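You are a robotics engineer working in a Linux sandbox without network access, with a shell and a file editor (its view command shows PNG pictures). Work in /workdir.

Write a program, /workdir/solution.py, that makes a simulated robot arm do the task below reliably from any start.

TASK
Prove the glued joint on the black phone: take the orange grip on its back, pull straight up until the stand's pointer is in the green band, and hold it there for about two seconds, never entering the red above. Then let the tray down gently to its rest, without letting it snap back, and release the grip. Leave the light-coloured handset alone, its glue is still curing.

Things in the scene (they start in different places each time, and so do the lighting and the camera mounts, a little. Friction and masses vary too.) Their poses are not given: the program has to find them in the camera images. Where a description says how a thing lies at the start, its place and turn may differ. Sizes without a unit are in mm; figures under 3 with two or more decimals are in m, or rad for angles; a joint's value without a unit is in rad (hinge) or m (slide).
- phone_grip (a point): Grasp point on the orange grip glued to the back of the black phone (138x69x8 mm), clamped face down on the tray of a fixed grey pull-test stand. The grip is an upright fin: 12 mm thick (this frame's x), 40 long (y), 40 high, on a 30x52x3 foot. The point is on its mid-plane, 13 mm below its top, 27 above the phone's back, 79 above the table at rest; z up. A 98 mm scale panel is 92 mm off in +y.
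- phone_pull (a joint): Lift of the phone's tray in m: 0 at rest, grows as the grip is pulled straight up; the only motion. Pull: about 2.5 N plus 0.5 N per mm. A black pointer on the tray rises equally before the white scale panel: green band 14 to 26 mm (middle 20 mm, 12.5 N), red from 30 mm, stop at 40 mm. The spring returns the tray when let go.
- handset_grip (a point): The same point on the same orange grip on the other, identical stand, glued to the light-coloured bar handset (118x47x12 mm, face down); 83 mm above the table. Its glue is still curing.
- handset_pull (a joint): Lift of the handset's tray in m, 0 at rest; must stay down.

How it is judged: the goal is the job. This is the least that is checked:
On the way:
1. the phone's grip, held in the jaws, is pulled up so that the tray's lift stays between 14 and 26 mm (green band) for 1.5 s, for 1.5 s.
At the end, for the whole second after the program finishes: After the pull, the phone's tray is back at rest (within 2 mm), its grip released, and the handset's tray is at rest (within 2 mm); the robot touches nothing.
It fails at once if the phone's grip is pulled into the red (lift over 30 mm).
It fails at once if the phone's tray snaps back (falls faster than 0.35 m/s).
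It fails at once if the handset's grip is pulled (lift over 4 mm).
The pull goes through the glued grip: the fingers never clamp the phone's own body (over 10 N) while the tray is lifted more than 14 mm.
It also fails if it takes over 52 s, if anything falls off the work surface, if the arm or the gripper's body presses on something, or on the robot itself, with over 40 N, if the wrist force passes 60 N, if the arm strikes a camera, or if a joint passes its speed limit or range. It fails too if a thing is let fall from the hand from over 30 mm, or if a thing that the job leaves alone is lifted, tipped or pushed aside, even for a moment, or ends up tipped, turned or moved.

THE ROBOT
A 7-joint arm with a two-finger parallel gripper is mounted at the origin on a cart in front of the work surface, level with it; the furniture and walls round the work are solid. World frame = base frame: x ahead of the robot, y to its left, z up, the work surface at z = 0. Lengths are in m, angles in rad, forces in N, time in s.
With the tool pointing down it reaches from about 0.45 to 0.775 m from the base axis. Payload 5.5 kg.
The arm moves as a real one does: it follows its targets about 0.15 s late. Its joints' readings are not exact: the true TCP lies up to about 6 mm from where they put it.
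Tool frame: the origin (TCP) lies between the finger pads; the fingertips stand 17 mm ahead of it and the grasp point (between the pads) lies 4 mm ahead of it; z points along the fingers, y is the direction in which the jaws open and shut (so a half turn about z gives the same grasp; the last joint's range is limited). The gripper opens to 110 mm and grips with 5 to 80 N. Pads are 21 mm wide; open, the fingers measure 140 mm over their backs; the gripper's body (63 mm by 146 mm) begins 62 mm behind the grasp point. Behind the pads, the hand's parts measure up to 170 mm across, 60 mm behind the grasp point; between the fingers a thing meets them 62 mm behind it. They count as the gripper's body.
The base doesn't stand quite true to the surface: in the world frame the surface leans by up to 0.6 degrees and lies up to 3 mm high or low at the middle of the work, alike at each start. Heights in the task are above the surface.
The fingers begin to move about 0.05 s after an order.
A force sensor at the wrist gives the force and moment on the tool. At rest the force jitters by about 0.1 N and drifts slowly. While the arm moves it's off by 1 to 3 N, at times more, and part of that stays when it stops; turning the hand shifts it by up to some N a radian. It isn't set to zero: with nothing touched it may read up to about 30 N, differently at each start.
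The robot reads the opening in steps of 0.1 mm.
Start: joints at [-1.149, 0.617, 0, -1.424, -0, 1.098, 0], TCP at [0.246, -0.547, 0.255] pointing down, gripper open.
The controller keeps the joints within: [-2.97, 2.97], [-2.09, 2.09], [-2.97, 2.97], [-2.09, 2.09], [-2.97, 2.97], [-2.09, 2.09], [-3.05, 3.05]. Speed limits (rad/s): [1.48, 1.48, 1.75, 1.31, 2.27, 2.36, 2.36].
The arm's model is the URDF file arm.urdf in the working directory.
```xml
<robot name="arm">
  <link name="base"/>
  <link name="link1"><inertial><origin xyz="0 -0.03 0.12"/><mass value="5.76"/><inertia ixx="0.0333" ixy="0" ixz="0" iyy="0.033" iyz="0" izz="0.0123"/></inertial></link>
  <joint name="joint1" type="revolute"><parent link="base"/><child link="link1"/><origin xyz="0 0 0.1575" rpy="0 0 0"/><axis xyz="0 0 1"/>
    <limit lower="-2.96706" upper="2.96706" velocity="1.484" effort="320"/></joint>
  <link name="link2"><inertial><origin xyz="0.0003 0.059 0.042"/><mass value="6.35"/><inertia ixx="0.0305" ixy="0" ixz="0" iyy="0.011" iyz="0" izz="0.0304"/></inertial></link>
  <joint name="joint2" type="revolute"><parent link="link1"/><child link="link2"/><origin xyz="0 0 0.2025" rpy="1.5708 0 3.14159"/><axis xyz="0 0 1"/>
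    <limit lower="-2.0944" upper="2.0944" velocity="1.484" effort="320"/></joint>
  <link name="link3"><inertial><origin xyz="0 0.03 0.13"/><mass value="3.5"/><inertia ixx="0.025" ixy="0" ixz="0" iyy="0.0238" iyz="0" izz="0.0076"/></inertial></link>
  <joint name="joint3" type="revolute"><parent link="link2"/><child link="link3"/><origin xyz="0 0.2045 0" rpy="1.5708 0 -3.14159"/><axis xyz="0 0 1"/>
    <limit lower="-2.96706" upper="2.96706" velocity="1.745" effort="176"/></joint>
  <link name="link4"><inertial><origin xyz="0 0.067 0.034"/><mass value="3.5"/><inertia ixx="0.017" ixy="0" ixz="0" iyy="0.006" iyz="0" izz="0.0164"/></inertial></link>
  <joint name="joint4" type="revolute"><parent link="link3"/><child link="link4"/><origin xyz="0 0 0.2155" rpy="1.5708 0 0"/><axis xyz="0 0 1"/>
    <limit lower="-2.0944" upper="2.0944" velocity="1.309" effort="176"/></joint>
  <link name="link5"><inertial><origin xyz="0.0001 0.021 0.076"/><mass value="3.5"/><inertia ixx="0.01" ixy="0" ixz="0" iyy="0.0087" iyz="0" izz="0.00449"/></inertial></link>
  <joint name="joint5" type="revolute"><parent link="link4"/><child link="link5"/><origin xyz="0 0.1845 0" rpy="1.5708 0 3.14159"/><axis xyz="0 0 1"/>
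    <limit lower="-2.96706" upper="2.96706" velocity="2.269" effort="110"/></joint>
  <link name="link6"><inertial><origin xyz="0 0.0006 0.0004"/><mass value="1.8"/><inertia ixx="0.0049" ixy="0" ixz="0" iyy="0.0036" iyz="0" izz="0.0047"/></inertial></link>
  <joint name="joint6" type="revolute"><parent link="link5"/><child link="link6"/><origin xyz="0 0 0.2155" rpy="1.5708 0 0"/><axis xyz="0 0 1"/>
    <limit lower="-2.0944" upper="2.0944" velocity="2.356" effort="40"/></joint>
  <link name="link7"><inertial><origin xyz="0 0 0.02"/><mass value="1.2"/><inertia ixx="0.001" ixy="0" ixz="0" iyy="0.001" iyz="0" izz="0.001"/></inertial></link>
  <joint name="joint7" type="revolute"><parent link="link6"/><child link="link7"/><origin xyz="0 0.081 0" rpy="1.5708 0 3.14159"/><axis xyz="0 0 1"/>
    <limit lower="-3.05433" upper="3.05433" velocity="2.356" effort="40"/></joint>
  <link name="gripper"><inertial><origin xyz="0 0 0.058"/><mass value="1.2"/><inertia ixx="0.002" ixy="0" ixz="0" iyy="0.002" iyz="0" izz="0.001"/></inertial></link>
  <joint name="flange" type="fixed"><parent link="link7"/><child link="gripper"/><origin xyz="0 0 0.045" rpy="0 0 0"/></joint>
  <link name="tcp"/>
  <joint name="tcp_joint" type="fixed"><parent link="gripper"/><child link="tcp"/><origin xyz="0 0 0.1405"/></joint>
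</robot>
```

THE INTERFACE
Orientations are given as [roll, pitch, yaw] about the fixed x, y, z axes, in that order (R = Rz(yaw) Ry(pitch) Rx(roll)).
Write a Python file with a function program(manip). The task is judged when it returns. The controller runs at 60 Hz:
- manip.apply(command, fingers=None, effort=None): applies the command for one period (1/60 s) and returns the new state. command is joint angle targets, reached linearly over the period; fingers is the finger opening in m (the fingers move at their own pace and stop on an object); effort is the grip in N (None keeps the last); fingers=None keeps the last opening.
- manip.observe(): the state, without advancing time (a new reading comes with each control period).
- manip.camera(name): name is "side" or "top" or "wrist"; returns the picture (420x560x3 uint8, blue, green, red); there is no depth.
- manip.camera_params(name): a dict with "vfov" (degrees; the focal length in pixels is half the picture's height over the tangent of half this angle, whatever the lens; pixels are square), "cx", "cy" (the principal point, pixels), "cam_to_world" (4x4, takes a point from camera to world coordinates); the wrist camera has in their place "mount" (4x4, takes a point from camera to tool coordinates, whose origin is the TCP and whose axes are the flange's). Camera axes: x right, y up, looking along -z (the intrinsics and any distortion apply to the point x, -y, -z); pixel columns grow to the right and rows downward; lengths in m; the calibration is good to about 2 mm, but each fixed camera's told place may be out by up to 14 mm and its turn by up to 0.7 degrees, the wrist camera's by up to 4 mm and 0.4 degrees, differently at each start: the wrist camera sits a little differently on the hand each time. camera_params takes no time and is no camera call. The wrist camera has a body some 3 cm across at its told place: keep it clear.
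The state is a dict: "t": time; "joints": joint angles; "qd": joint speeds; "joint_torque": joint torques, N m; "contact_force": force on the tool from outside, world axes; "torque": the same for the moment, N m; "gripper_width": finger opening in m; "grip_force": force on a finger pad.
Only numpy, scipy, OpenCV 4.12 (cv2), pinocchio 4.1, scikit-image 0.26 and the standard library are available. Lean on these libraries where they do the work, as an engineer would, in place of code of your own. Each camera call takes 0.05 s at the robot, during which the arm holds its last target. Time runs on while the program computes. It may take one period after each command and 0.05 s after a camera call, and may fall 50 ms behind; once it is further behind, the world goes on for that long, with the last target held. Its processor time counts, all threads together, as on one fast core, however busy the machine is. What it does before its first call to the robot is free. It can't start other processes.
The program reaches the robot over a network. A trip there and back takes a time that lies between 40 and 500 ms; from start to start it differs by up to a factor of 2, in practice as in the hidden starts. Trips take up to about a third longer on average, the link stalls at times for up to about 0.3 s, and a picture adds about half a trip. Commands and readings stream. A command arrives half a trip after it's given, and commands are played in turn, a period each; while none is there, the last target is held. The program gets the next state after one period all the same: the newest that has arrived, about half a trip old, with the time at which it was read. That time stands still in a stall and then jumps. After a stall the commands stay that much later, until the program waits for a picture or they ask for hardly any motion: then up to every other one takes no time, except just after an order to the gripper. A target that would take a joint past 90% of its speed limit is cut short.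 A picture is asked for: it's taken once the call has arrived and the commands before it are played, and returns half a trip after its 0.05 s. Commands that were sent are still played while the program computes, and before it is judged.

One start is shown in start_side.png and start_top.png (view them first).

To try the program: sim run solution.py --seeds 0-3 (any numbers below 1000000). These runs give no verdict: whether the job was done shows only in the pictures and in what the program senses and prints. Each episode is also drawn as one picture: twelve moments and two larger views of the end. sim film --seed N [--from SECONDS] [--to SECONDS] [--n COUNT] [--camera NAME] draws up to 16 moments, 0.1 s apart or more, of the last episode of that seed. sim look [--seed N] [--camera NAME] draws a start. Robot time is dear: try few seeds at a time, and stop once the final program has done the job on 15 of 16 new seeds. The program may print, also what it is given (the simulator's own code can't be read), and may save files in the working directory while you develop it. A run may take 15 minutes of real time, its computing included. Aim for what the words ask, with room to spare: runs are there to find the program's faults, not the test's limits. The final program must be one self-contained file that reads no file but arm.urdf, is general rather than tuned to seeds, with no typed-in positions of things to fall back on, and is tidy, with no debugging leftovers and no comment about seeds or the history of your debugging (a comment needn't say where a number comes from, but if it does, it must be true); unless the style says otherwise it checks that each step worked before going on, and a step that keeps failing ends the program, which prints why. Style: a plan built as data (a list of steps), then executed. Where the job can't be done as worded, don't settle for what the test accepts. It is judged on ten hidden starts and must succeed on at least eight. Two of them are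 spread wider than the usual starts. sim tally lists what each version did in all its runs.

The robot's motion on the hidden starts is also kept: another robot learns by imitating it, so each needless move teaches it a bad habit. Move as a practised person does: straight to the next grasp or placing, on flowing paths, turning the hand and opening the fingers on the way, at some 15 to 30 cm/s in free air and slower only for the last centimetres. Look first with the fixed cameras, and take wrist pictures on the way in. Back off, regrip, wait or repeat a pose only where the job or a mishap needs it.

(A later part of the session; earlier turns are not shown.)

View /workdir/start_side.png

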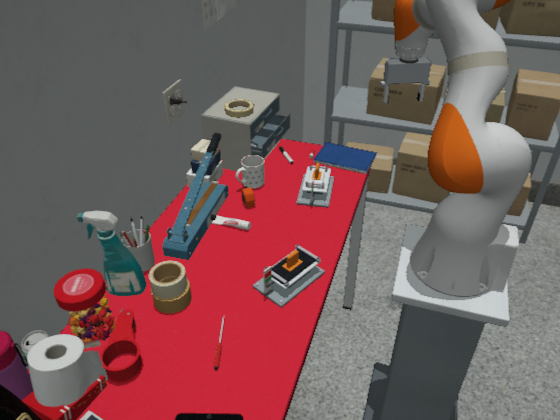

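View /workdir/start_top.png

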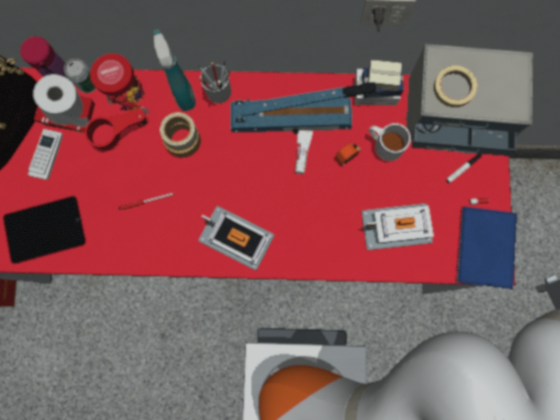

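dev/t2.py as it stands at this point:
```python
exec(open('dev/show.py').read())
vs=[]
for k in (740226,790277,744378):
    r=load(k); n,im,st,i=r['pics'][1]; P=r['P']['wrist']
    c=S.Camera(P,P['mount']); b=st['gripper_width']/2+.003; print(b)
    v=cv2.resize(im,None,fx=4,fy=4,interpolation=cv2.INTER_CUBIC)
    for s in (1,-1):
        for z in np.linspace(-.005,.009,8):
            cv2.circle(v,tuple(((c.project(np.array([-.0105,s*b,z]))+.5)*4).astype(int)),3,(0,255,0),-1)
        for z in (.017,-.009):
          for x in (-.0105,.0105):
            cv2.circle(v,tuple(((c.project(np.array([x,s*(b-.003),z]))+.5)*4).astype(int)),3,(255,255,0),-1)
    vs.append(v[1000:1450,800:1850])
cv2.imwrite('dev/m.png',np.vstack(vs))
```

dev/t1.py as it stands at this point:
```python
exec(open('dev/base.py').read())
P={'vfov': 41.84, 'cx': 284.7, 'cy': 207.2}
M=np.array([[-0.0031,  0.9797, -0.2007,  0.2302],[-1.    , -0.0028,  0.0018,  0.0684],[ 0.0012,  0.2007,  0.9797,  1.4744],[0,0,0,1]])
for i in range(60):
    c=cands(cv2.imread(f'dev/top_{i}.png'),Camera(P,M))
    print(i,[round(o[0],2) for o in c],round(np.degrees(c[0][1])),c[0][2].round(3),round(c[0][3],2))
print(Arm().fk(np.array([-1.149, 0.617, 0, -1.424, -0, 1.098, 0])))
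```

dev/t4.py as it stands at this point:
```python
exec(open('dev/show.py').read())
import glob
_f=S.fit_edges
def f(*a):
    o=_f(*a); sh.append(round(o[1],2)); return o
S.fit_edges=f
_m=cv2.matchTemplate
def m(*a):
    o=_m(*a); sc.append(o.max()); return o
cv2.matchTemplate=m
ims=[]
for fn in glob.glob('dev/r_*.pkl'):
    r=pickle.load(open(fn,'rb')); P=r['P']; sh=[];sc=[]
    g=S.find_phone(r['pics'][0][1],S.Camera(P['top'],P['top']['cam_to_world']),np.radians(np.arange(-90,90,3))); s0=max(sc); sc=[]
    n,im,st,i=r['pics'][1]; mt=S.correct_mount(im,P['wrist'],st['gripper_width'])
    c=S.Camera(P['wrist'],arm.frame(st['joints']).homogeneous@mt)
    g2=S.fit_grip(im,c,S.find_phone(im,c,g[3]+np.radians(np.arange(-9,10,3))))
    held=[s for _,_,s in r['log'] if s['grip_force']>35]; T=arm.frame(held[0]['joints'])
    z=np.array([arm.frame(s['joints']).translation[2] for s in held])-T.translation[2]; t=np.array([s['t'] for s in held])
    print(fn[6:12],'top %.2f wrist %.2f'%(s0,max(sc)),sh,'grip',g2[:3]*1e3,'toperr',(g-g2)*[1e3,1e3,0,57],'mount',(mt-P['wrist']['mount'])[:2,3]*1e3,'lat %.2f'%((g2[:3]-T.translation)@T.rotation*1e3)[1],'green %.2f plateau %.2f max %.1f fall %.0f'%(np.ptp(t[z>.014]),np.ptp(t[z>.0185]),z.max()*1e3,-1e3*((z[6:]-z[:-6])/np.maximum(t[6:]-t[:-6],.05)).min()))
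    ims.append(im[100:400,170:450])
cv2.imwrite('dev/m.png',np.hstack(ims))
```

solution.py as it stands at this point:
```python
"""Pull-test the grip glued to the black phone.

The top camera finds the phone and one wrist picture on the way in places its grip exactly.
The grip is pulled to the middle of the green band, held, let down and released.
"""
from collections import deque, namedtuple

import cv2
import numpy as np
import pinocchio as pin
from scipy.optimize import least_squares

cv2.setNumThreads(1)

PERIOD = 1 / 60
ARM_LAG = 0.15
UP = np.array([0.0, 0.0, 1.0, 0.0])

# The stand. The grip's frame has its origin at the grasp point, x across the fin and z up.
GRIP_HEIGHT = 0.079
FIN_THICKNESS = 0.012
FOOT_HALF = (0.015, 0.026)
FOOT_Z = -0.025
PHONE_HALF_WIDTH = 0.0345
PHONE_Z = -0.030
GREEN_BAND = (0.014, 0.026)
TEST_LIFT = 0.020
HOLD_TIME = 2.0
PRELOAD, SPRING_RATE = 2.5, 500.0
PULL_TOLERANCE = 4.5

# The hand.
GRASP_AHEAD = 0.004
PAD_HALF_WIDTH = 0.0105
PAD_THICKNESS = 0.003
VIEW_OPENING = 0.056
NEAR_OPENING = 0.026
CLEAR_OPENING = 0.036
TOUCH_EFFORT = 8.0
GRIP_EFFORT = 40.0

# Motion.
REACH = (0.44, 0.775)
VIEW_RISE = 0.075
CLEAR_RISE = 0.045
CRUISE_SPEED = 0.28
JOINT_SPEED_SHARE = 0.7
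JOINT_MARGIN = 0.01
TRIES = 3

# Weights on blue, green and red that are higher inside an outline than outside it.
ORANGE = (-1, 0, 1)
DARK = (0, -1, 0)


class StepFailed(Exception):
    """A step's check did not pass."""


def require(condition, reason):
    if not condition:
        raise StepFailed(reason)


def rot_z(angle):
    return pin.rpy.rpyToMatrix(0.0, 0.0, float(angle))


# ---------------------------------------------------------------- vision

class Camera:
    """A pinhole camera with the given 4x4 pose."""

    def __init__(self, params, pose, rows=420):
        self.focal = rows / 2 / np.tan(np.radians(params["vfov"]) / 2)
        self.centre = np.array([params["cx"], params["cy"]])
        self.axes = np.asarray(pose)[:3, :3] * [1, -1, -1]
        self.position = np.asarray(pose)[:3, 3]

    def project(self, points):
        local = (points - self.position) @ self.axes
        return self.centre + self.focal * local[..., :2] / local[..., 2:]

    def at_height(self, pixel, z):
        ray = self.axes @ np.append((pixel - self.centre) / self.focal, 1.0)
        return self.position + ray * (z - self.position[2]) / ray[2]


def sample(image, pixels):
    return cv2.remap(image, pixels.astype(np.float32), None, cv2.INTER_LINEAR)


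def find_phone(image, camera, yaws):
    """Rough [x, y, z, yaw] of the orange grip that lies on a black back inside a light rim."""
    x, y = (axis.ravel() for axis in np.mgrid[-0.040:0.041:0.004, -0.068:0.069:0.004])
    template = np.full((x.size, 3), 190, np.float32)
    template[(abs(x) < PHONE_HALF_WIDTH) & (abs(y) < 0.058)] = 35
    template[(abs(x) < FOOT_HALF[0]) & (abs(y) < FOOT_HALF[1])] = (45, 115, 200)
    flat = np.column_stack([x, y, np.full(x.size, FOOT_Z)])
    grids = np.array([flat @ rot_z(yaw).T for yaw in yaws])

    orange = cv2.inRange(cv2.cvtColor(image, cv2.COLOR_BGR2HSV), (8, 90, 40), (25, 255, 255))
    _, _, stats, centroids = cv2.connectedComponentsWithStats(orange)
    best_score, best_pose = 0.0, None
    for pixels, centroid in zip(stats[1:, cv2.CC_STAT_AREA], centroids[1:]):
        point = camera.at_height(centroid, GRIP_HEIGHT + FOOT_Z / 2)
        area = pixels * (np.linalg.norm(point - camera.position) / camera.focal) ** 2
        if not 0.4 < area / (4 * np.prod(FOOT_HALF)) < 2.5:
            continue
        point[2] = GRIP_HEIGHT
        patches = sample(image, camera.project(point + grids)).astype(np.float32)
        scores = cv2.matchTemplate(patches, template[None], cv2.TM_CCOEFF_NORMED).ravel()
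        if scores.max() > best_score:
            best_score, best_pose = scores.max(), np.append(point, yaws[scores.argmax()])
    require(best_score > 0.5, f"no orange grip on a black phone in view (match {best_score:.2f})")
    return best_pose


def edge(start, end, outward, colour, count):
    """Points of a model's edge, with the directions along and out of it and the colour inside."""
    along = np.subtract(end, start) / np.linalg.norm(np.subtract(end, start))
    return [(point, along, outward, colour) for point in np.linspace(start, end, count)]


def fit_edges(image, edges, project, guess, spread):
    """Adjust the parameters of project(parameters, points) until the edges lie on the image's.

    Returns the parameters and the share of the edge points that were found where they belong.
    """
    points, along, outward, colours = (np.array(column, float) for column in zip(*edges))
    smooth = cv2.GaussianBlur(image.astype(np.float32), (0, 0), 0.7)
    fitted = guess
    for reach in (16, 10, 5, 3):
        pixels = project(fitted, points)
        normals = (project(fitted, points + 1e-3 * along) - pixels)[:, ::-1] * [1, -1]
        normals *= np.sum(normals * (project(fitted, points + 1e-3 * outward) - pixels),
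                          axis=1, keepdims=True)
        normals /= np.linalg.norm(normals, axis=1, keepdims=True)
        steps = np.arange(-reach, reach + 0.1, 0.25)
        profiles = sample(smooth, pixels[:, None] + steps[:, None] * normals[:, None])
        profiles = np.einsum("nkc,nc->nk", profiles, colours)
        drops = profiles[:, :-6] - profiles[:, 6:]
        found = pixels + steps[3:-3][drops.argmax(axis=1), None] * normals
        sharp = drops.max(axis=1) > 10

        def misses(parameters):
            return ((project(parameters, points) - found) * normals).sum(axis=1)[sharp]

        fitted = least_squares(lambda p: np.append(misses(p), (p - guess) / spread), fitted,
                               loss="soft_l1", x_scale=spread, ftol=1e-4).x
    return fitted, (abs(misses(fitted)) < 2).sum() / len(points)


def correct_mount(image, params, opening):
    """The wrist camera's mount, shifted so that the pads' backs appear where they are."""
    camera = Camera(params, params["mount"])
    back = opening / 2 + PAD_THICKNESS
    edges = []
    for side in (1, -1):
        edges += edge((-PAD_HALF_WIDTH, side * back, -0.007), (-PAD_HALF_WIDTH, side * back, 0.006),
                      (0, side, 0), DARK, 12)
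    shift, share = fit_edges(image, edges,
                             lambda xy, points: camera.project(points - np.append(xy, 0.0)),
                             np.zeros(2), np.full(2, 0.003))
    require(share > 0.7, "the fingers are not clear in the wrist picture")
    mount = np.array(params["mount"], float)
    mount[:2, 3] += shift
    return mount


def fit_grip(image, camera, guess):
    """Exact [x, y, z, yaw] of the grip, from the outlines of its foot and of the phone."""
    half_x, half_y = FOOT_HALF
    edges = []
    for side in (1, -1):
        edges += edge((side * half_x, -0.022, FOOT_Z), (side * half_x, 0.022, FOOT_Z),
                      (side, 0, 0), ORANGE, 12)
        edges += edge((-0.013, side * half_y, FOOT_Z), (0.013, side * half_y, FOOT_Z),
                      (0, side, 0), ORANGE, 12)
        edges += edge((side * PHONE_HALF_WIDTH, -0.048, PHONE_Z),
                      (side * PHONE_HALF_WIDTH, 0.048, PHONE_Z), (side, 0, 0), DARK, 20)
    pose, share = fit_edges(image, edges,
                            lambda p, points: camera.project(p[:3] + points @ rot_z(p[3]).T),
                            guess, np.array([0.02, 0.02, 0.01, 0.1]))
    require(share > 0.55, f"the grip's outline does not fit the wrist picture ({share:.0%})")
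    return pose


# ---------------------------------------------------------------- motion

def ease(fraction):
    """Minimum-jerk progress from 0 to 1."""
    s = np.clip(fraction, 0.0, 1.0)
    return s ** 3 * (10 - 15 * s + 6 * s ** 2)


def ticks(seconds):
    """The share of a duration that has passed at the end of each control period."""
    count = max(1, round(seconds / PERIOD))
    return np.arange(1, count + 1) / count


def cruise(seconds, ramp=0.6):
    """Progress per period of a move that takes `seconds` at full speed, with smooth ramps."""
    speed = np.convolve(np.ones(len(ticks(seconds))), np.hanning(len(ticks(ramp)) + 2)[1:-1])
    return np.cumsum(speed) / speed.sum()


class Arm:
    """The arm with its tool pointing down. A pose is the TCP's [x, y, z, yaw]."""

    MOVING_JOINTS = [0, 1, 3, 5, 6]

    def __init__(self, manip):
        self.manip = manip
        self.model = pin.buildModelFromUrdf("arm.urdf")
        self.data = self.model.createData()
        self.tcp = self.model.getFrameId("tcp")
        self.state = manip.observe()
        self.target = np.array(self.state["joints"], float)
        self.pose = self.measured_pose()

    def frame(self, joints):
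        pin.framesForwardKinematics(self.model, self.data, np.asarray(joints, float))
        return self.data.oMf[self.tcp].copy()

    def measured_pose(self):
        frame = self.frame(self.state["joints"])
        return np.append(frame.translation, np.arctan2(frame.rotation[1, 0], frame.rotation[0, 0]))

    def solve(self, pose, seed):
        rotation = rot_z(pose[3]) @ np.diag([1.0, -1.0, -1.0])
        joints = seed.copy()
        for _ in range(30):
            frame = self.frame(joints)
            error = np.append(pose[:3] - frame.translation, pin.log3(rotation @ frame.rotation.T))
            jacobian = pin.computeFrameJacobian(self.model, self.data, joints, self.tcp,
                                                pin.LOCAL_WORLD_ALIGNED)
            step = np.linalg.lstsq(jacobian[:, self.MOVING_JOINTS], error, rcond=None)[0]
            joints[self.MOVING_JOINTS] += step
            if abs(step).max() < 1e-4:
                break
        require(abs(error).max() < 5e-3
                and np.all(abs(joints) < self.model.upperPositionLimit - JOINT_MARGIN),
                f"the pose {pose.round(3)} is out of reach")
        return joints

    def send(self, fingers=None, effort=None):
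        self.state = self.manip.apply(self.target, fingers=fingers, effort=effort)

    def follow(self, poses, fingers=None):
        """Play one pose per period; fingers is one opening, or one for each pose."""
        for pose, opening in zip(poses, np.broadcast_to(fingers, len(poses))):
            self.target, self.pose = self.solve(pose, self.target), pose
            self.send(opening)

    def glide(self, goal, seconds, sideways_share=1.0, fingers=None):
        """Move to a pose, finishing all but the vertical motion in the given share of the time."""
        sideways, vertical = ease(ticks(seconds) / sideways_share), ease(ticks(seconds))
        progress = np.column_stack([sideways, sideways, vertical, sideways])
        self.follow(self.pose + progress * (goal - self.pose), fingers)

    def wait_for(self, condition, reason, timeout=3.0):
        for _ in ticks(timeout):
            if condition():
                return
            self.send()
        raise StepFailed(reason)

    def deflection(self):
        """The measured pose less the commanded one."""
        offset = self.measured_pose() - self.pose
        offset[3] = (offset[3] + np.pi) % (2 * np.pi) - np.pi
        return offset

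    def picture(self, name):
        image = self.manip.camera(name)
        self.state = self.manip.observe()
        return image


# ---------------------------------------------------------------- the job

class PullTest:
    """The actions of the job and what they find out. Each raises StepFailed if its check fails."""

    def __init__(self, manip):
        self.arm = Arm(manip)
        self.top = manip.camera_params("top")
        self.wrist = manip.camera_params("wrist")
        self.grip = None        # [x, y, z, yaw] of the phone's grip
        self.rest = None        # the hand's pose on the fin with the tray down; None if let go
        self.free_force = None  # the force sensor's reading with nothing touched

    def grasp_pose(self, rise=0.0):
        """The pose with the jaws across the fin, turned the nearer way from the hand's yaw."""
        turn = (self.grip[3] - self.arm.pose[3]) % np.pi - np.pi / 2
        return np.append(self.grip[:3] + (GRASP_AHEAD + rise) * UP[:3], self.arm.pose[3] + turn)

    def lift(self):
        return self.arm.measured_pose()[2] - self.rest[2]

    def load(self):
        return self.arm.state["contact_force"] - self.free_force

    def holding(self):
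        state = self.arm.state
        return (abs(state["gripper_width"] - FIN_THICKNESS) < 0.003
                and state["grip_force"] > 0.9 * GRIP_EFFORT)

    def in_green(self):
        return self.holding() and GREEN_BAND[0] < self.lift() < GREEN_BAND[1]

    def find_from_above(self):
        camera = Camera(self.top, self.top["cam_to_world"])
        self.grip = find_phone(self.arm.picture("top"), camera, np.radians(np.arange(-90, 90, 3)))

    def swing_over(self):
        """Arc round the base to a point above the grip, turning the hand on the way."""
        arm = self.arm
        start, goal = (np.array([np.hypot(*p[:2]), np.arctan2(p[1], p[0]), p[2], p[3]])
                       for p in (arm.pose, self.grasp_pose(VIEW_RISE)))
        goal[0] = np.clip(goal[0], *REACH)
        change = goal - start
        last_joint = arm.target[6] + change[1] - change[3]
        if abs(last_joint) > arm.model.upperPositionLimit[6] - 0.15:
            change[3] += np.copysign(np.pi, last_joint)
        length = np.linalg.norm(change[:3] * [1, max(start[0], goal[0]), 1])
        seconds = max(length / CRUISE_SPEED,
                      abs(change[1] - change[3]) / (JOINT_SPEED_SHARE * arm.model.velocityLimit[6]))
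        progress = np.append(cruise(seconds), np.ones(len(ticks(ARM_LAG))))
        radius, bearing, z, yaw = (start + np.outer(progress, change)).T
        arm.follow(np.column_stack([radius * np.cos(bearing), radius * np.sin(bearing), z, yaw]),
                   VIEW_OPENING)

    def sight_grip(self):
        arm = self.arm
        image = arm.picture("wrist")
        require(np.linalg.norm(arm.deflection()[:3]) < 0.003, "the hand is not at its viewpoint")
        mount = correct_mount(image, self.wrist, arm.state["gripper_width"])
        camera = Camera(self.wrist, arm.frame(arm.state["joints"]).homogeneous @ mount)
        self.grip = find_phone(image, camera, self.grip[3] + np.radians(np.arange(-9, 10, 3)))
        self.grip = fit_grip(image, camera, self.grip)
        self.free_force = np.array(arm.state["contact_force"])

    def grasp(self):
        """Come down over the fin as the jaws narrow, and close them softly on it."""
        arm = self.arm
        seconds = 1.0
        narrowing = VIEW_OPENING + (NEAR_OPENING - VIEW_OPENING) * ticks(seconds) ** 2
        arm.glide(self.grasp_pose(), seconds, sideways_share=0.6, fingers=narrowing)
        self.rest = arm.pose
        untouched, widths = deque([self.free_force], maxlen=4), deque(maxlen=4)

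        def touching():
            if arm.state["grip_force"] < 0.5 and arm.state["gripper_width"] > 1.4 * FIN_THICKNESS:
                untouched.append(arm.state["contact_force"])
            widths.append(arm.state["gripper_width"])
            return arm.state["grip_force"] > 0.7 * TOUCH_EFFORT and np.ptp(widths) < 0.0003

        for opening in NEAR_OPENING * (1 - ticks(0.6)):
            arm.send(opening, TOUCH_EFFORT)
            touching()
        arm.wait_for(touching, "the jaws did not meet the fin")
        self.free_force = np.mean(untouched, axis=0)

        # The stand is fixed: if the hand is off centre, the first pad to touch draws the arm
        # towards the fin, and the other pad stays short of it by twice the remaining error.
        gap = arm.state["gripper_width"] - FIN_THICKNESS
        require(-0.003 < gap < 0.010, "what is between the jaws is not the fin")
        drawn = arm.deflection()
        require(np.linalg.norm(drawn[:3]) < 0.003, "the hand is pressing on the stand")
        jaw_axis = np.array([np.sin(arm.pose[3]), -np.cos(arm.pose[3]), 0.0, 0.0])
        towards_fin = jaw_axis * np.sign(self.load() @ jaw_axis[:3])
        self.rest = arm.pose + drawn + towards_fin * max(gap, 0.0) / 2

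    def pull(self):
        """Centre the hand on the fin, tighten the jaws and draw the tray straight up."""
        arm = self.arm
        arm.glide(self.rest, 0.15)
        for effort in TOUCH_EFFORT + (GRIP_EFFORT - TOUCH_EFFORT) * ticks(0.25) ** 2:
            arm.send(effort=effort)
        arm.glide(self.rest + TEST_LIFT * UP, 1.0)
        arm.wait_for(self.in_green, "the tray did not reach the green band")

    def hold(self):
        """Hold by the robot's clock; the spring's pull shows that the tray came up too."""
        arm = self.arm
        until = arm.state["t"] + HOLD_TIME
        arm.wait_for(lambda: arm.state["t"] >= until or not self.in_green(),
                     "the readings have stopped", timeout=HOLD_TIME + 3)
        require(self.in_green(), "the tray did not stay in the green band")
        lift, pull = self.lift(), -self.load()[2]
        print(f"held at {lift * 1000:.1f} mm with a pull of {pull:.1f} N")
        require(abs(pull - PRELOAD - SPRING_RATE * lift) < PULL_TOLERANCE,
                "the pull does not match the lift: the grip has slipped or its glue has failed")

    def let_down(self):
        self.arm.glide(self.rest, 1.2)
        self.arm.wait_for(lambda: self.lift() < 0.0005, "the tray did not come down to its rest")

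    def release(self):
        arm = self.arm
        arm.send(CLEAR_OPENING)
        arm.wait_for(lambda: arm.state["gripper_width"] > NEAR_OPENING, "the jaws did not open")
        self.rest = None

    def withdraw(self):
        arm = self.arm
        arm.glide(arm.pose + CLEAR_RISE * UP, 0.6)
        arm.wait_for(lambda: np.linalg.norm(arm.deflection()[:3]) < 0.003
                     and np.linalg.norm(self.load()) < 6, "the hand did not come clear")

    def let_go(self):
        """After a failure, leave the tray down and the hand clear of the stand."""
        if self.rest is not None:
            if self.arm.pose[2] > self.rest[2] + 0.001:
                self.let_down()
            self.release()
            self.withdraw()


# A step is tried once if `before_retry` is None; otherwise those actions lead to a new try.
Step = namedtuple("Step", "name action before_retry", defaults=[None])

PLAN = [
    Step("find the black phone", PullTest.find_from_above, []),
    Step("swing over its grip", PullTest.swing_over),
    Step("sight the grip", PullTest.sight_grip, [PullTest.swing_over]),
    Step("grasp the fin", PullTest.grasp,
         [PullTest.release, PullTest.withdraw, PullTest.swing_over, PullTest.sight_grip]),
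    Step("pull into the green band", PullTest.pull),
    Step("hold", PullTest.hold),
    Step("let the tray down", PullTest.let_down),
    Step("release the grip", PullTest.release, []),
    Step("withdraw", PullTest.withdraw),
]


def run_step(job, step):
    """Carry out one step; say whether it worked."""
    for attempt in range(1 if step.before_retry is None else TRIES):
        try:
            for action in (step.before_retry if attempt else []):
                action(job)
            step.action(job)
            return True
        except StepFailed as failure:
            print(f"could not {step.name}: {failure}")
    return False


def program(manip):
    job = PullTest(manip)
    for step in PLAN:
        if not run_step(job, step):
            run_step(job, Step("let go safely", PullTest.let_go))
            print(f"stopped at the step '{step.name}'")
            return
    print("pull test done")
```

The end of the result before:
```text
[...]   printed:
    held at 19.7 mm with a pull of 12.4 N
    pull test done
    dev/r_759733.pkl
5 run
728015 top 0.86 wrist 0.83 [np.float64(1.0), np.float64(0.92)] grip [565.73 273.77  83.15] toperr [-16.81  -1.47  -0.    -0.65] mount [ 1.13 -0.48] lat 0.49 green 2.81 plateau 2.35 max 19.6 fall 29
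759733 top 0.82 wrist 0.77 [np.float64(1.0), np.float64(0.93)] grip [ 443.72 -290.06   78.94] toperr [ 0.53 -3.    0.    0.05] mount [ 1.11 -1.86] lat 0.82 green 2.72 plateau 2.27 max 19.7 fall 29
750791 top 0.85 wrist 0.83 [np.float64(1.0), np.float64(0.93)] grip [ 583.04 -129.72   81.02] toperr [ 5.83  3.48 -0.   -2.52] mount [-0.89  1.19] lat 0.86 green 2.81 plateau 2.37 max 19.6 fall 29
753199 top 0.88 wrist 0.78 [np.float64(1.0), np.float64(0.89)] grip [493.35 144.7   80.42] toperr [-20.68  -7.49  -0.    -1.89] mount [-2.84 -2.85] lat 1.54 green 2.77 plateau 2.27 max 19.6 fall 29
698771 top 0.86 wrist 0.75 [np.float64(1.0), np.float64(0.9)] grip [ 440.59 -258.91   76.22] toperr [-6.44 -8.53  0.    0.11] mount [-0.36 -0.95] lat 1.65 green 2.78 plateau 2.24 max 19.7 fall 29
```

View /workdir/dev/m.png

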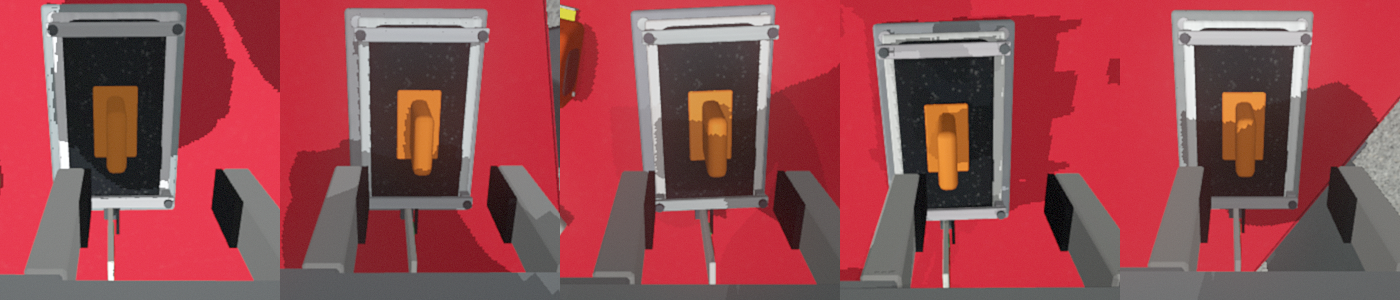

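```bash
cd /workdir; for s in $(seq 60 139); do f=$(sim look --seed $s --camera top | awk '{print $2}'); mv $f dev/top_$s.png; done; cat > dev/t5.py <<'E'
exec(open('dev/show.py').read())
import glob
P={'vfov': 41.84, 'cx': 284.7, 'cy': 207.2}
M=np.array([[-0.0031,  0.9797, -0.2007,  0.2302],[-1.    , -0.0028,  0.0018,  0.0684],[ 0.0012,  0.2007,  0.9797,  1.4744],[0,0,0,1]])
_r=cv2.inRange; _m=cv2.matchTemplate
def m(*a):
    o=_m(*a); sc.append(o.max()); return o
cv2.matchTemplate=m
tops=[cv2.imread(f'dev/top_{i}.png') for i in range(140)]
R=[pickle.load(open(f,'rb')) for f in glob.glob('dev/r_*.pkl')]
for h,s in ((8,90),(5,90),(6,90),(10,90),(11,90),(8,50),(8,70),(8,110),(8,130),(8,150)):
    cv2.inRange=lambda im,a,b:_r(im,(h,s,a[2]),b)
    best=[];sec=[];w=[]
    for im in tops:
        sc=[0,0]
        try:S.find_phone(im,S.Camera(P,M),np.radians(np.arange(-90,90,3)))
        except S.StepFailed: pass
        sc.sort();best.append(sc[-1]);sec.append(sc[-2])
    for r in R:
        sc=[0];n,im,st,i=r['pics'][1];T=arm.frame(st['joints']);c=S.Camera(r['P']['wrist'],T.homogeneous@r['P']['wrist']['mount'])
        try:S.find_phone(im,c,np.arctan2(T.rotation[1,0],T.rotation[0,0])-np.pi/2+np.radians(np.arange(-9,10,3)))
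        except S.StepFailed: pass
        w.append(max(sc))
    print(h,s,np.sort(best)[:4],np.argmin(best),'%.2f'%max(sec),np.array(w))
E
python3 dev/t5.py
```

```text
8 90 [0.78 0.8  0.81 0.82] 20 0.23 [0.83 0.77 0.83 0.78 0.76]
5 90 [0.8  0.81 0.81 0.82] 132 0.29 [0.83 0.81 0.8  0.78 0.75]
6 90 [0.8  0.8  0.81 0.82] 132 0.31 [0.83 0.78 0.83 0.78 0.75]
10 90 [0.78 0.79 0.81 0.81] 20 0.40 [0.82 0.77 0.83 0.77 0.74]
11 90 [0.18 0.21 0.67 0.77] 79 0.37 [0.83 0.76 0.82 0.77 0.73]
8 50 [0.78 0.79 0.81 0.81] 20 0.23 [0.83 0.77 0.83 0.78 0.76]
8 70 [0.78 0.8  0.81 0.82] 20 0.27 [0.83 0.77 0.83 0.78 0.75]
8 110 [0.78 0.79 0.81 0.82] 20 0.23 [0.83 0.77 0.83 0.78 0.75]
8 130 [0.78 0.79 0.81 0.81] 20 0.24 [0.82 0.78 0.83 0.78 0.75]
8 150 [0.78 0.8  0.81 0.81] 132 0.27 [0.82 0.78 0.83 0.77 0.74]
```

```bash
cd /workdir; sed -i 's/(8, 90, 40), (25, 255, 255)/(7, 110, 40), (25, 255, 255)/' solution.py; cat > dev/fault.py <<'E'

_n=[0]
_sight=PullTest.sight_grip
def _s(self):
    _n[0]+=1
    if _n[0]==1: raise StepFailed("forced")
    _sight(self); self.grip[2]+=.035
PLAN[2]=PLAN[2]._replace(action=_s)
PULL_TOLERANCE=0.0
E
cat solution.py dev/fault.py > dev/run2.py; sim run dev/run2.py --seeds 3 | grep -v drawn; awk 'length>100' solution.py; sed -n 1,62p solution.py; sed -n '/^class Arm/,$p' solution.py
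```

```text
seed 3: ran (19.07 s, 0.05 s of it while the program computed)
  peaks (forces smoothed over 0.04 s; joint_speed as a share of its limit): {'wrist_N': 21.64, 'joint_speed': 0.3}
  printed:
    could not sight the grip: forced
    could not grasp the fin: the jaws did not meet the fin
    held at 19.8 mm with a pull of 12.3 N
    could not hold: the pull does not match the lift: the grip has slipped or its glue has failed
    stopped at the step 'hold'
1 run
"""Pull-test the grip glued to the black phone.

The top camera finds the phone and one wrist picture on the way in places its grip exactly.
The grip is pulled to the middle of the green band, held, let down and released.
"""
from collections import deque, namedtuple

import cv2
import numpy as np
import pinocchio as pin
from scipy.optimize import least_squares

cv2.setNumThreads(1)

PERIOD = 1 / 60
ARM_LAG = 0.15
UP = np.array([0.0, 0.0, 1.0, 0.0])

# The stand. The grip's frame has its origin at the grasp point, x across the fin and z up.
GRIP_HEIGHT = 0.079
FIN_THICKNESS = 0.012
FOOT_HALF = (0.015, 0.026)
FOOT_Z = -0.025
PHONE_HALF_WIDTH = 0.0345
PHONE_Z = -0.030
GREEN_BAND = (0.014, 0.026)
TEST_LIFT = 0.020
HOLD_TIME = 2.0
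PRELOAD, SPRING_RATE = 2.5, 500.0
PULL_TOLERANCE = 4.5

# The hand.
GRASP_AHEAD = 0.004
PAD_HALF_WIDTH = 0.0105
PAD_THICKNESS = 0.003
VIEW_OPENING = 0.056
NEAR_OPENING = 0.026
CLEAR_OPENING = 0.036
TOUCH_EFFORT = 8.0
GRIP_EFFORT = 40.0

# Motion.
REACH = (0.44, 0.775)
VIEW_RISE = 0.075
CLEAR_RISE = 0.045
CRUISE_SPEED = 0.28
JOINT_SPEED_SHARE = 0.7
JOINT_MARGIN = 0.01
TRIES = 3

# Weights on blue, green and red that are higher inside an outline than outside it.
ORANGE = (-1, 0, 1)
DARK = (0, -1, 0)


class StepFailed(Exception):
    """A step's check did not pass."""


def require(condition, reason):
    if not condition:
        raise StepFailed(reason)
class Arm:
    """The arm with its tool pointing down. A pose is the TCP's [x, y, z, yaw]."""

    MOVING_JOINTS = [0, 1, 3, 5, 6]

    def __init__(self, manip):
        self.manip = manip
        self.model = pin.buildModelFromUrdf("arm.urdf")
        self.data = self.model.createData()
        self.tcp = self.model.getFrameId("tcp")
        self.state = manip.observe()
        self.target = np.array(self.state["joints"], float)
        self.pose = self.measured_pose()

    def frame(self, joints):
        pin.framesForwardKinematics(self.model, self.data, np.asarray(joints, float))
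        return self.data.oMf[self.tcp].copy()

    def measured_pose(self):
        frame = self.frame(self.state["joints"])
        return np.append(frame.translation, np.arctan2(frame.rotation[1, 0], frame.rotation[0, 0]))

    def solve(self, pose, seed):
        rotation = rot_z(pose[3]) @ np.diag([1.0, -1.0, -1.0])
        joints = seed.copy()
        for _ in range(30):
            frame = self.frame(joints)
            error = np.append(pose[:3] - frame.translation, pin.log3(rotation @ frame.rotation.T))
            jacobian = pin.computeFrameJacobian(self.model, self.data, joints, self.tcp,
                                                pin.LOCAL_WORLD_ALIGNED)
            step = np.linalg.lstsq(jacobian[:, self.MOVING_JOINTS], error, rcond=None)[0]
            joints[self.MOVING_JOINTS] += step
            if abs(step).max() < 1e-4:
                break
        require(abs(error).max() < 5e-3
                and np.all(abs(joints) < self.model.upperPositionLimit - JOINT_MARGIN),
                f"the pose {pose.round(3)} is out of reach")
        return joints

    def send(self, fingers=None, effort=None):
        self.state = self.manip.apply(self.target, fingers=fingers, effort=effort)

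    def follow(self, poses, fingers=None):
        """Play one pose per period; fingers is one opening, or one for each pose."""
        for pose, opening in zip(poses, np.broadcast_to(fingers, len(poses))):
            self.target, self.pose = self.solve(pose, self.target), pose
            self.send(opening)

    def glide(self, goal, seconds, sideways_share=1.0, fingers=None):
        """Move to a pose, finishing all but the vertical motion in the given share of the time."""
        sideways, vertical = ease(ticks(seconds) / sideways_share), ease(ticks(seconds))
        progress = np.column_stack([sideways, sideways, vertical, sideways])
        self.follow(self.pose + progress * (goal - self.pose), fingers)

    def wait_for(self, condition, reason, timeout=3.0):
        for _ in ticks(timeout):
            if condition():
                return
            self.send()
        raise StepFailed(reason)

    def deflection(self):
        """The measured pose less the commanded one."""
        offset = self.measured_pose() - self.pose
        offset[3] = (offset[3] + np.pi) % (2 * np.pi) - np.pi
        return offset

    def picture(self, name):
        image = self.manip.camera(name)
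        self.state = self.manip.observe()
        return image


# ---------------------------------------------------------------- the job

class PullTest:
    """The actions of the job and what they find out. Each raises StepFailed if its check fails."""

    def __init__(self, manip):
        self.arm = Arm(manip)
        self.top = manip.camera_params("top")
        self.wrist = manip.camera_params("wrist")
        self.grip = None        # [x, y, z, yaw] of the phone's grip
        self.rest = None        # the hand's pose on the fin with the tray down; None if let go
        self.free_force = None  # the force sensor's reading with nothing touched

    def grasp_pose(self, rise=0.0):
        """The pose with the jaws across the fin, turned the nearer way from the hand's yaw."""
        turn = (self.grip[3] - self.arm.pose[3]) % np.pi - np.pi / 2
        return np.append(self.grip[:3] + (GRASP_AHEAD + rise) * UP[:3], self.arm.pose[3] + turn)

    def lift(self):
        return self.arm.measured_pose()[2] - self.rest[2]

    def load(self):
        return self.arm.state["contact_force"] - self.free_force

    def holding(self):
        state = self.arm.state
        return (abs(state["gripper_width"] - FIN_THICKNESS) < 0.003
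                and state["grip_force"] > 0.9 * GRIP_EFFORT)

    def in_green(self):
        return self.holding() and GREEN_BAND[0] < self.lift() < GREEN_BAND[1]

    def find_from_above(self):
        camera = Camera(self.top, self.top["cam_to_world"])
        self.grip = find_phone(self.arm.picture("top"), camera, np.radians(np.arange(-90, 90, 3)))

    def swing_over(self):
        """Arc round the base to a point above the grip, turning the hand on the way."""
        arm = self.arm
        start, goal = (np.array([np.hypot(*p[:2]), np.arctan2(p[1], p[0]), p[2], p[3]])
                       for p in (arm.pose, self.grasp_pose(VIEW_RISE)))
        goal[0] = np.clip(goal[0], *REACH)
        change = goal - start
        last_joint = arm.target[6] + change[1] - change[3]
        if abs(last_joint) > arm.model.upperPositionLimit[6] - 0.15:
            change[3] += np.copysign(np.pi, last_joint)
        length = np.linalg.norm(change[:3] * [1, max(start[0], goal[0]), 1])
        seconds = max(length / CRUISE_SPEED,
                      abs(change[1] - change[3]) / (JOINT_SPEED_SHARE * arm.model.velocityLimit[6]))
        progress = np.append(cruise(seconds), np.ones(len(ticks(ARM_LAG))))
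        radius, bearing, z, yaw = (start + np.outer(progress, change)).T
        arm.follow(np.column_stack([radius * np.cos(bearing), radius * np.sin(bearing), z, yaw]),
                   VIEW_OPENING)

    def sight_grip(self):
        arm = self.arm
        image = arm.picture("wrist")
        require(np.linalg.norm(arm.deflection()[:3]) < 0.003, "the hand is not at its viewpoint")
        mount = correct_mount(image, self.wrist, arm.state["gripper_width"])
        camera = Camera(self.wrist, arm.frame(arm.state["joints"]).homogeneous @ mount)
        self.grip = find_phone(image, camera, self.grip[3] + np.radians(np.arange(-9, 10, 3)))
        self.grip = fit_grip(image, camera, self.grip)
        self.free_force = np.array(arm.state["contact_force"])

    def grasp(self):
        """Come down over the fin as the jaws narrow, and close them softly on it."""
        arm = self.arm
        seconds = 1.0
        narrowing = VIEW_OPENING + (NEAR_OPENING - VIEW_OPENING) * ticks(seconds) ** 2
        arm.glide(self.grasp_pose(), seconds, sideways_share=0.6, fingers=narrowing)
        self.rest = arm.pose
        untouched, widths = deque([self.free_force], maxlen=4), deque(maxlen=4)

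        def touching():
            if arm.state["grip_force"] < 0.5 and arm.state["gripper_width"] > 1.4 * FIN_THICKNESS:
                untouched.append(arm.state["contact_force"])
            widths.append(arm.state["gripper_width"])
            return arm.state["grip_force"] > 0.7 * TOUCH_EFFORT and np.ptp(widths) < 0.0003

        for opening in NEAR_OPENING * (1 - ticks(0.6)):
            arm.send(opening, TOUCH_EFFORT)
            touching()
        arm.wait_for(touching, "the jaws did not meet the fin")
        self.free_force = np.mean(untouched, axis=0)

        # The stand is fixed: if the hand is off centre, the first pad to touch draws the arm
        # towards the fin, and the other pad stays short of it by twice the remaining error.
        gap = arm.state["gripper_width"] - FIN_THICKNESS
        require(-0.003 < gap < 0.010, "what is between the jaws is not the fin")
        drawn = arm.deflection()
        require(np.linalg.norm(drawn[:3]) < 0.003, "the hand is pressing on the stand")
        jaw_axis = np.array([np.sin(arm.pose[3]), -np.cos(arm.pose[3]), 0.0, 0.0])
        towards_fin = jaw_axis * np.sign(self.load() @ jaw_axis[:3])
        self.rest = arm.pose + drawn + towards_fin * max(gap, 0.0) / 2

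    def pull(self):
        """Centre the hand on the fin, tighten the jaws and draw the tray straight up."""
        arm = self.arm
        arm.glide(self.rest, 0.15)
        for effort in TOUCH_EFFORT + (GRIP_EFFORT - TOUCH_EFFORT) * ticks(0.25) ** 2:
            arm.send(effort=effort)
        arm.glide(self.rest + TEST_LIFT * UP, 1.0)
        arm.wait_for(self.in_green, "the tray did not reach the green band")

    def hold(self):
        """Hold by the robot's clock; the spring's pull shows that the tray came up too."""
        arm = self.arm
        until = arm.state["t"] + HOLD_TIME
        arm.wait_for(lambda: arm.state["t"] >= until or not self.in_green(),
                     "the readings have stopped", timeout=HOLD_TIME + 3)
        require(self.in_green(), "the tray did not stay in the green band")
        lift, pull = self.lift(), -self.load()[2]
        print(f"held at {lift * 1000:.1f} mm with a pull of {pull:.1f} N")
        require(abs(pull - PRELOAD - SPRING_RATE * lift) < PULL_TOLERANCE,
                "the pull does not match the lift: the grip has slipped or its glue has failed")

    def let_down(self):
        self.arm.glide(self.rest, 1.2)
        self.arm.wait_for(lambda: self.lift() < 0.0005, "the tray did not come down to its rest")

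    def release(self):
        arm = self.arm
        arm.send(CLEAR_OPENING)
        arm.wait_for(lambda: arm.state["gripper_width"] > NEAR_OPENING, "the jaws did not open")
        self.rest = None

    def withdraw(self):
        arm = self.arm
        arm.glide(arm.pose + CLEAR_RISE * UP, 0.6)
        arm.wait_for(lambda: np.linalg.norm(arm.deflection()[:3]) < 0.003
                     and np.linalg.norm(self.load()) < 6, "the hand did not come clear")

    def let_go(self):
        """After a failure, leave the tray down and the hand clear of the stand."""
        if self.rest is not None:
            if self.arm.pose[2] > self.rest[2] + 0.001:
                self.let_down()
            self.release()
            self.withdraw()


# A step is tried once if `before_retry` is None; otherwise those actions lead to a new try.
Step = namedtuple("Step", "name action before_retry", defaults=[None])

PLAN = [
    Step("find the black phone", PullTest.find_from_above, []),
    Step("swing over its grip", PullTest.swing_over),
    Step("sight the grip", PullTest.sight_grip, [PullTest.swing_over]),
    Step("grasp the fin", PullTest.grasp,
         [PullTest.release, PullTest.withdraw, PullTest.swing_over, PullTest.sight_grip]),
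    Step("pull into the green band", PullTest.pull),
    Step("hold", PullTest.hold),
    Step("let the tray down", PullTest.let_down),
    Step("release the grip", PullTest.release, []),
    Step("withdraw", PullTest.withdraw),
]


def run_step(job, step):
    """Carry out one step; say whether it worked."""
    for attempt in range(1 if step.before_retry is None else TRIES):
        try:
            for action in (step.before_retry if attempt else []):
                action(job)
            step.action(job)
            return True
        except StepFailed as failure:
            print(f"could not {step.name}: {failure}")
    return False


def program(manip):
    job = PullTest(manip)
    for step in PLAN:
        if not run_step(job, step):
            run_step(job, Step("let go safely", PullTest.let_go))
            print(f"stopped at the step '{step.name}'")
            return
    print("pull test done")
```

```bash
cd /workdir; sed -i 's/on the way in places its grip exactly\./on the way in refines where its grip is./; s/"""Exact \[x, y, z, yaw\]/"""Refined [x, y, z, yaw]/' solution.py; sim run solution.py --seeds 1000-1007; sim run solution.py --seeds 1008-1015
```

```text
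seed 1000: ran (11.28 s, 0.07 s of it while the program computed)
  peaks (forces smoothed over 0.04 s; joint_speed as a share of its limit): {'wrist_N': 17.24, 'joint_speed': 0.32}
  printed:
    held at 19.6 mm with a pull of 12.5 N
    pull test done
seed 1001: ran (13.74 s, 0.06 s of it while the program computed)
  peaks (forces smoothed over 0.04 s; joint_speed as a share of its limit): {'wrist_N': 14.41, 'joint_speed': 0.31}
  printed:
    held at 19.7 mm with a pull of 12.2 N
    pull test done
seed 1002: ran (11.29 s, 0.06 s of it while the program computed)
  peaks (forces smoothed over 0.04 s; joint_speed as a share of its limit): {'wrist_N': 12.57, 'joint_speed': 0.43}
  printed:
    held at 19.6 mm with a pull of 12.4 N
    pull test done
seed 1003: ran (13.0 s, 0.06 s of it while the program computed)
  peaks (forces smoothed over 0.04 s; joint_speed as a share of its limit): {'wrist_N': 20.52, 'joint_speed': 0.31}
  printed:
    held at 19.6 mm with a pull of 12.4 N
    pull test done
seed 1004: ran (12.96 s, 0.06 s of it while the program computed)
  peaks (forces smoothed over 0.04 s; joint_speed as a share of its limit): {'wrist_N': 12.42, 'joint_speed': 0.31}
  printed:
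    held at 19.7 mm with a pull of 12.5 N
    pull test done
seed 1005: ran (12.77 s, 0.06 s of it while the program computed)
  peaks (forces smoothed over 0.04 s; joint_speed as a share of its limit): {'wrist_N': 22.07, 'joint_speed': 0.31}
  printed:
    held at 19.7 mm with a pull of 12.3 N
    pull test done
seed 1006: ran (11.04 s, 0.06 s of it while the program computed)
  peaks (forces smoothed over 0.04 s; joint_speed as a share of its limit): {'wrist_N': 19.3, 'joint_speed': 0.36}
  printed:
    held at 19.6 mm with a pull of 12.6 N
    pull test done
seed 1007: ran (11.92 s, 0.06 s of it while the program computed)
  peaks (forces smoothed over 0.04 s; joint_speed as a share of its limit): {'wrist_N': 20.43, 'joint_speed': 0.3}
  printed:
    held at 19.7 mm with a pull of 12.3 N
    pull test done
seed 1000 drawn, picture: /workdir/pics/film_26_1000.png
seed 1001 drawn, picture: /workdir/pics/film_26_1001.png
seed 1002 drawn, picture: /workdir/pics/film_26_1002.png
seed 1003 drawn, picture: /workdir/pics/film_26_1003.png
seed 1004 drawn, picture: /workdir/pics/film_26_1004.png
seed 1005 drawn, picture: /workdir/pics/film_26_1005.png
seed 1006 drawn, picture: /workdir/pics/film_26_1006.png
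seed 1007 drawn, picture: /workdir/pics/film_26_1007.png
8 run
seed 1008: ran (11.92 s, 0.06 s of it while the program computed)
  peaks (forces smoothed over 0.04 s; joint_speed as a share of its limit): {'wrist_N': 17.48, 'joint_speed': 0.31}
  printed:
    held at 19.6 mm with a pull of 12.5 N
    pull test done
seed 1009: ran (13.18 s, 0.06 s of it while the program computed)
  peaks (forces smoothed over 0.04 s; joint_speed as a share of its limit): {'wrist_N': 13.34, 'joint_speed': 0.31}
  printed:
    held at 19.8 mm with a pull of 12.7 N
    pull test done
seed 1010: ran (11.72 s, 0.06 s of it while the program computed)
  peaks (forces smoothed over 0.04 s; joint_speed as a share of its limit): {'wrist_N': 16.39, 'joint_speed': 0.31}
  printed:
    held at 19.6 mm with a pull of 12.4 N
    pull test done
seed 1011: ran (11.42 s, 0.06 s of it while the program computed)
  peaks (forces smoothed over 0.04 s; joint_speed as a share of its limit): {'wrist_N': 12.47, 'joint_speed': 0.56}
  printed:
    held at 19.7 mm with a pull of 12.6 N
    pull test done
seed 1012: ran (13.52 s, 0.05 s of it while the program computed)
  peaks (forces smoothed over 0.04 s; joint_speed as a share of its limit): {'wrist_N': 15.1, 'joint_speed': 0.31}
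  printed:
    held at 19.7 mm with a pull of 12.4 N
    pull test done
seed 1013: ran (13.16 s, 0.05 s of it while the program computed)
  peaks (forces smoothed over 0.04 s; joint_speed as a share of its limit): {'wrist_N': 12.48, 'joint_speed': 0.31}
  printed:
    held at 19.7 mm with a pull of 12.7 N
    pull test done
seed 1014: ran (11.36 s, 0.06 s of it while the program computed)
  peaks (forces smoothed over 0.04 s; joint_speed as a share of its limit): {'wrist_N': 19.15, 'joint_speed': 0.3}
  printed:
    held at 19.7 mm with a pull of 12.5 N
    pull test done
seed 1015: ran (11.39 s, 0.07 s of it while the program computed)
  peaks (forces smoothed over 0.04 s; joint_speed as a share of its limit): {'wrist_N': 16.76, 'joint_speed': 0.4}
  printed:
    held at 19.7 mm with a pull of 12.5 N
    pull test done
seed 1008 drawn, picture: /workdir/pics/film_34_1008.png
seed 1009 drawn, picture: /workdir/pics/film_34_1009.png
seed 1010 drawn, picture: /workdir/pics/film_34_1010.png
seed 1011 drawn, picture: /workdir/pics/film_34_1011.png
seed 1012 drawn, picture: /workdir/pics/film_34_1012.png
seed 1013 drawn, picture: /workdir/pics/film_34_1013.png
seed 1014 drawn, picture: /workdir/pics/film_34_1014.png
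seed 1015 drawn, picture: /workdir/pics/film_34_1015.png
8 run
```

```bash
cd /workdir; python3 -c "
import cv2,glob,numpy as np
ims=[cv2.resize(cv2.imread(glob.glob(f'pics/film_*_{s}.png')[0])[675:],(640,240),interpolation=cv2.INTER_AREA) for s in range(1000,1016)]
ims+= [ims[0]*0]*2
cv2.imwrite('dev/m.png',np.vstack([np.hstack(ims[r*3:r*3+3]) for r in range(6)]))"; sim tally
```

View /workdir/dev/m.png

```text
version 1, dev/p0.py: 1 runs, on seeds 0; peak wrist force 0 N, highest fall 0 mm, largest shift of a thing to be left alone 1 mm
version 2, dev/p1.py: 3 runs, on seeds 1,6,20; peak wrist force 4 N, highest fall 0 mm, largest shift of a thing to be left alone 1 mm
version 3, dev/run.py: 3 runs, on seeds 1,6,20; peak wrist force 28 N, highest fall 0 mm, largest shift of a thing to be left alone 1 mm
version 4, dev/run.py: 3 runs, on seeds 1,6,20; peak wrist force 20 N, highest fall 0 mm, largest shift of a thing to be left alone 1 mm
version 5, dev/run2.py: 2 runs, on seeds 2,28; peak wrist force 32 N, highest fall 0 mm, largest shift of a thing to be left alone 1 mm
version 6, dev/run.py: 5 runs, on seeds 9,25,41,53,58; peak wrist force 21 N, highest fall 0 mm, largest shift of a thing to be left alone 1 mm
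version 7, dev/run2.py: 1 runs, on seeds 3; peak wrist force 22 N, highest fall 0 mm, largest shift of a thing to be left alone 1 mm
version 8, solution.py as it stands: 16 runs, on seeds 1000-1015; peak wrist force 22 N, highest fall 0 mm, largest shift of a thing to be left alone 1 mm
```

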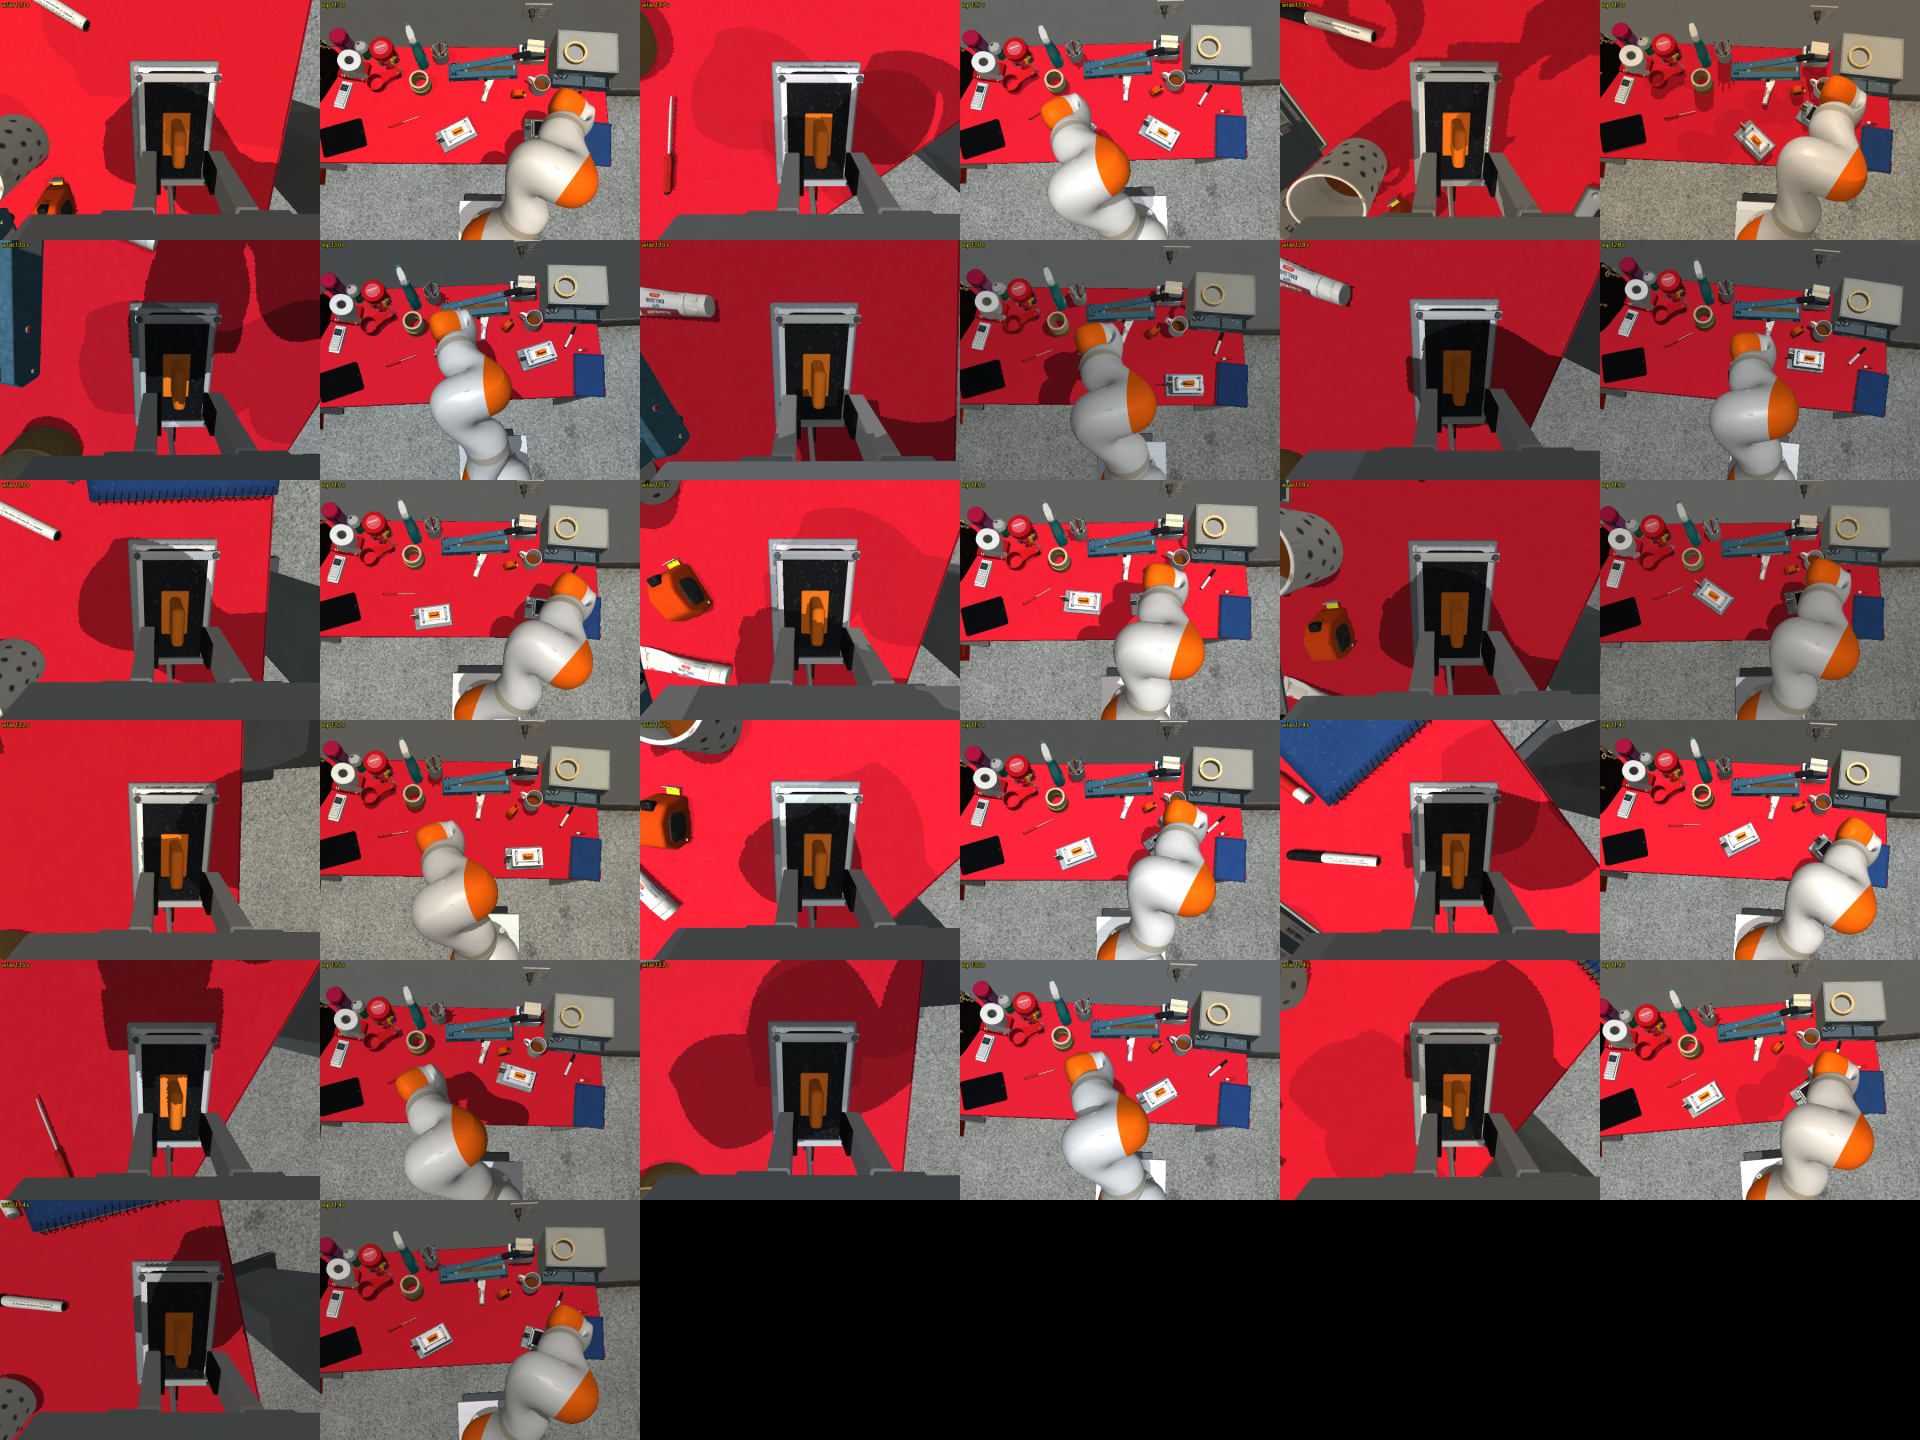

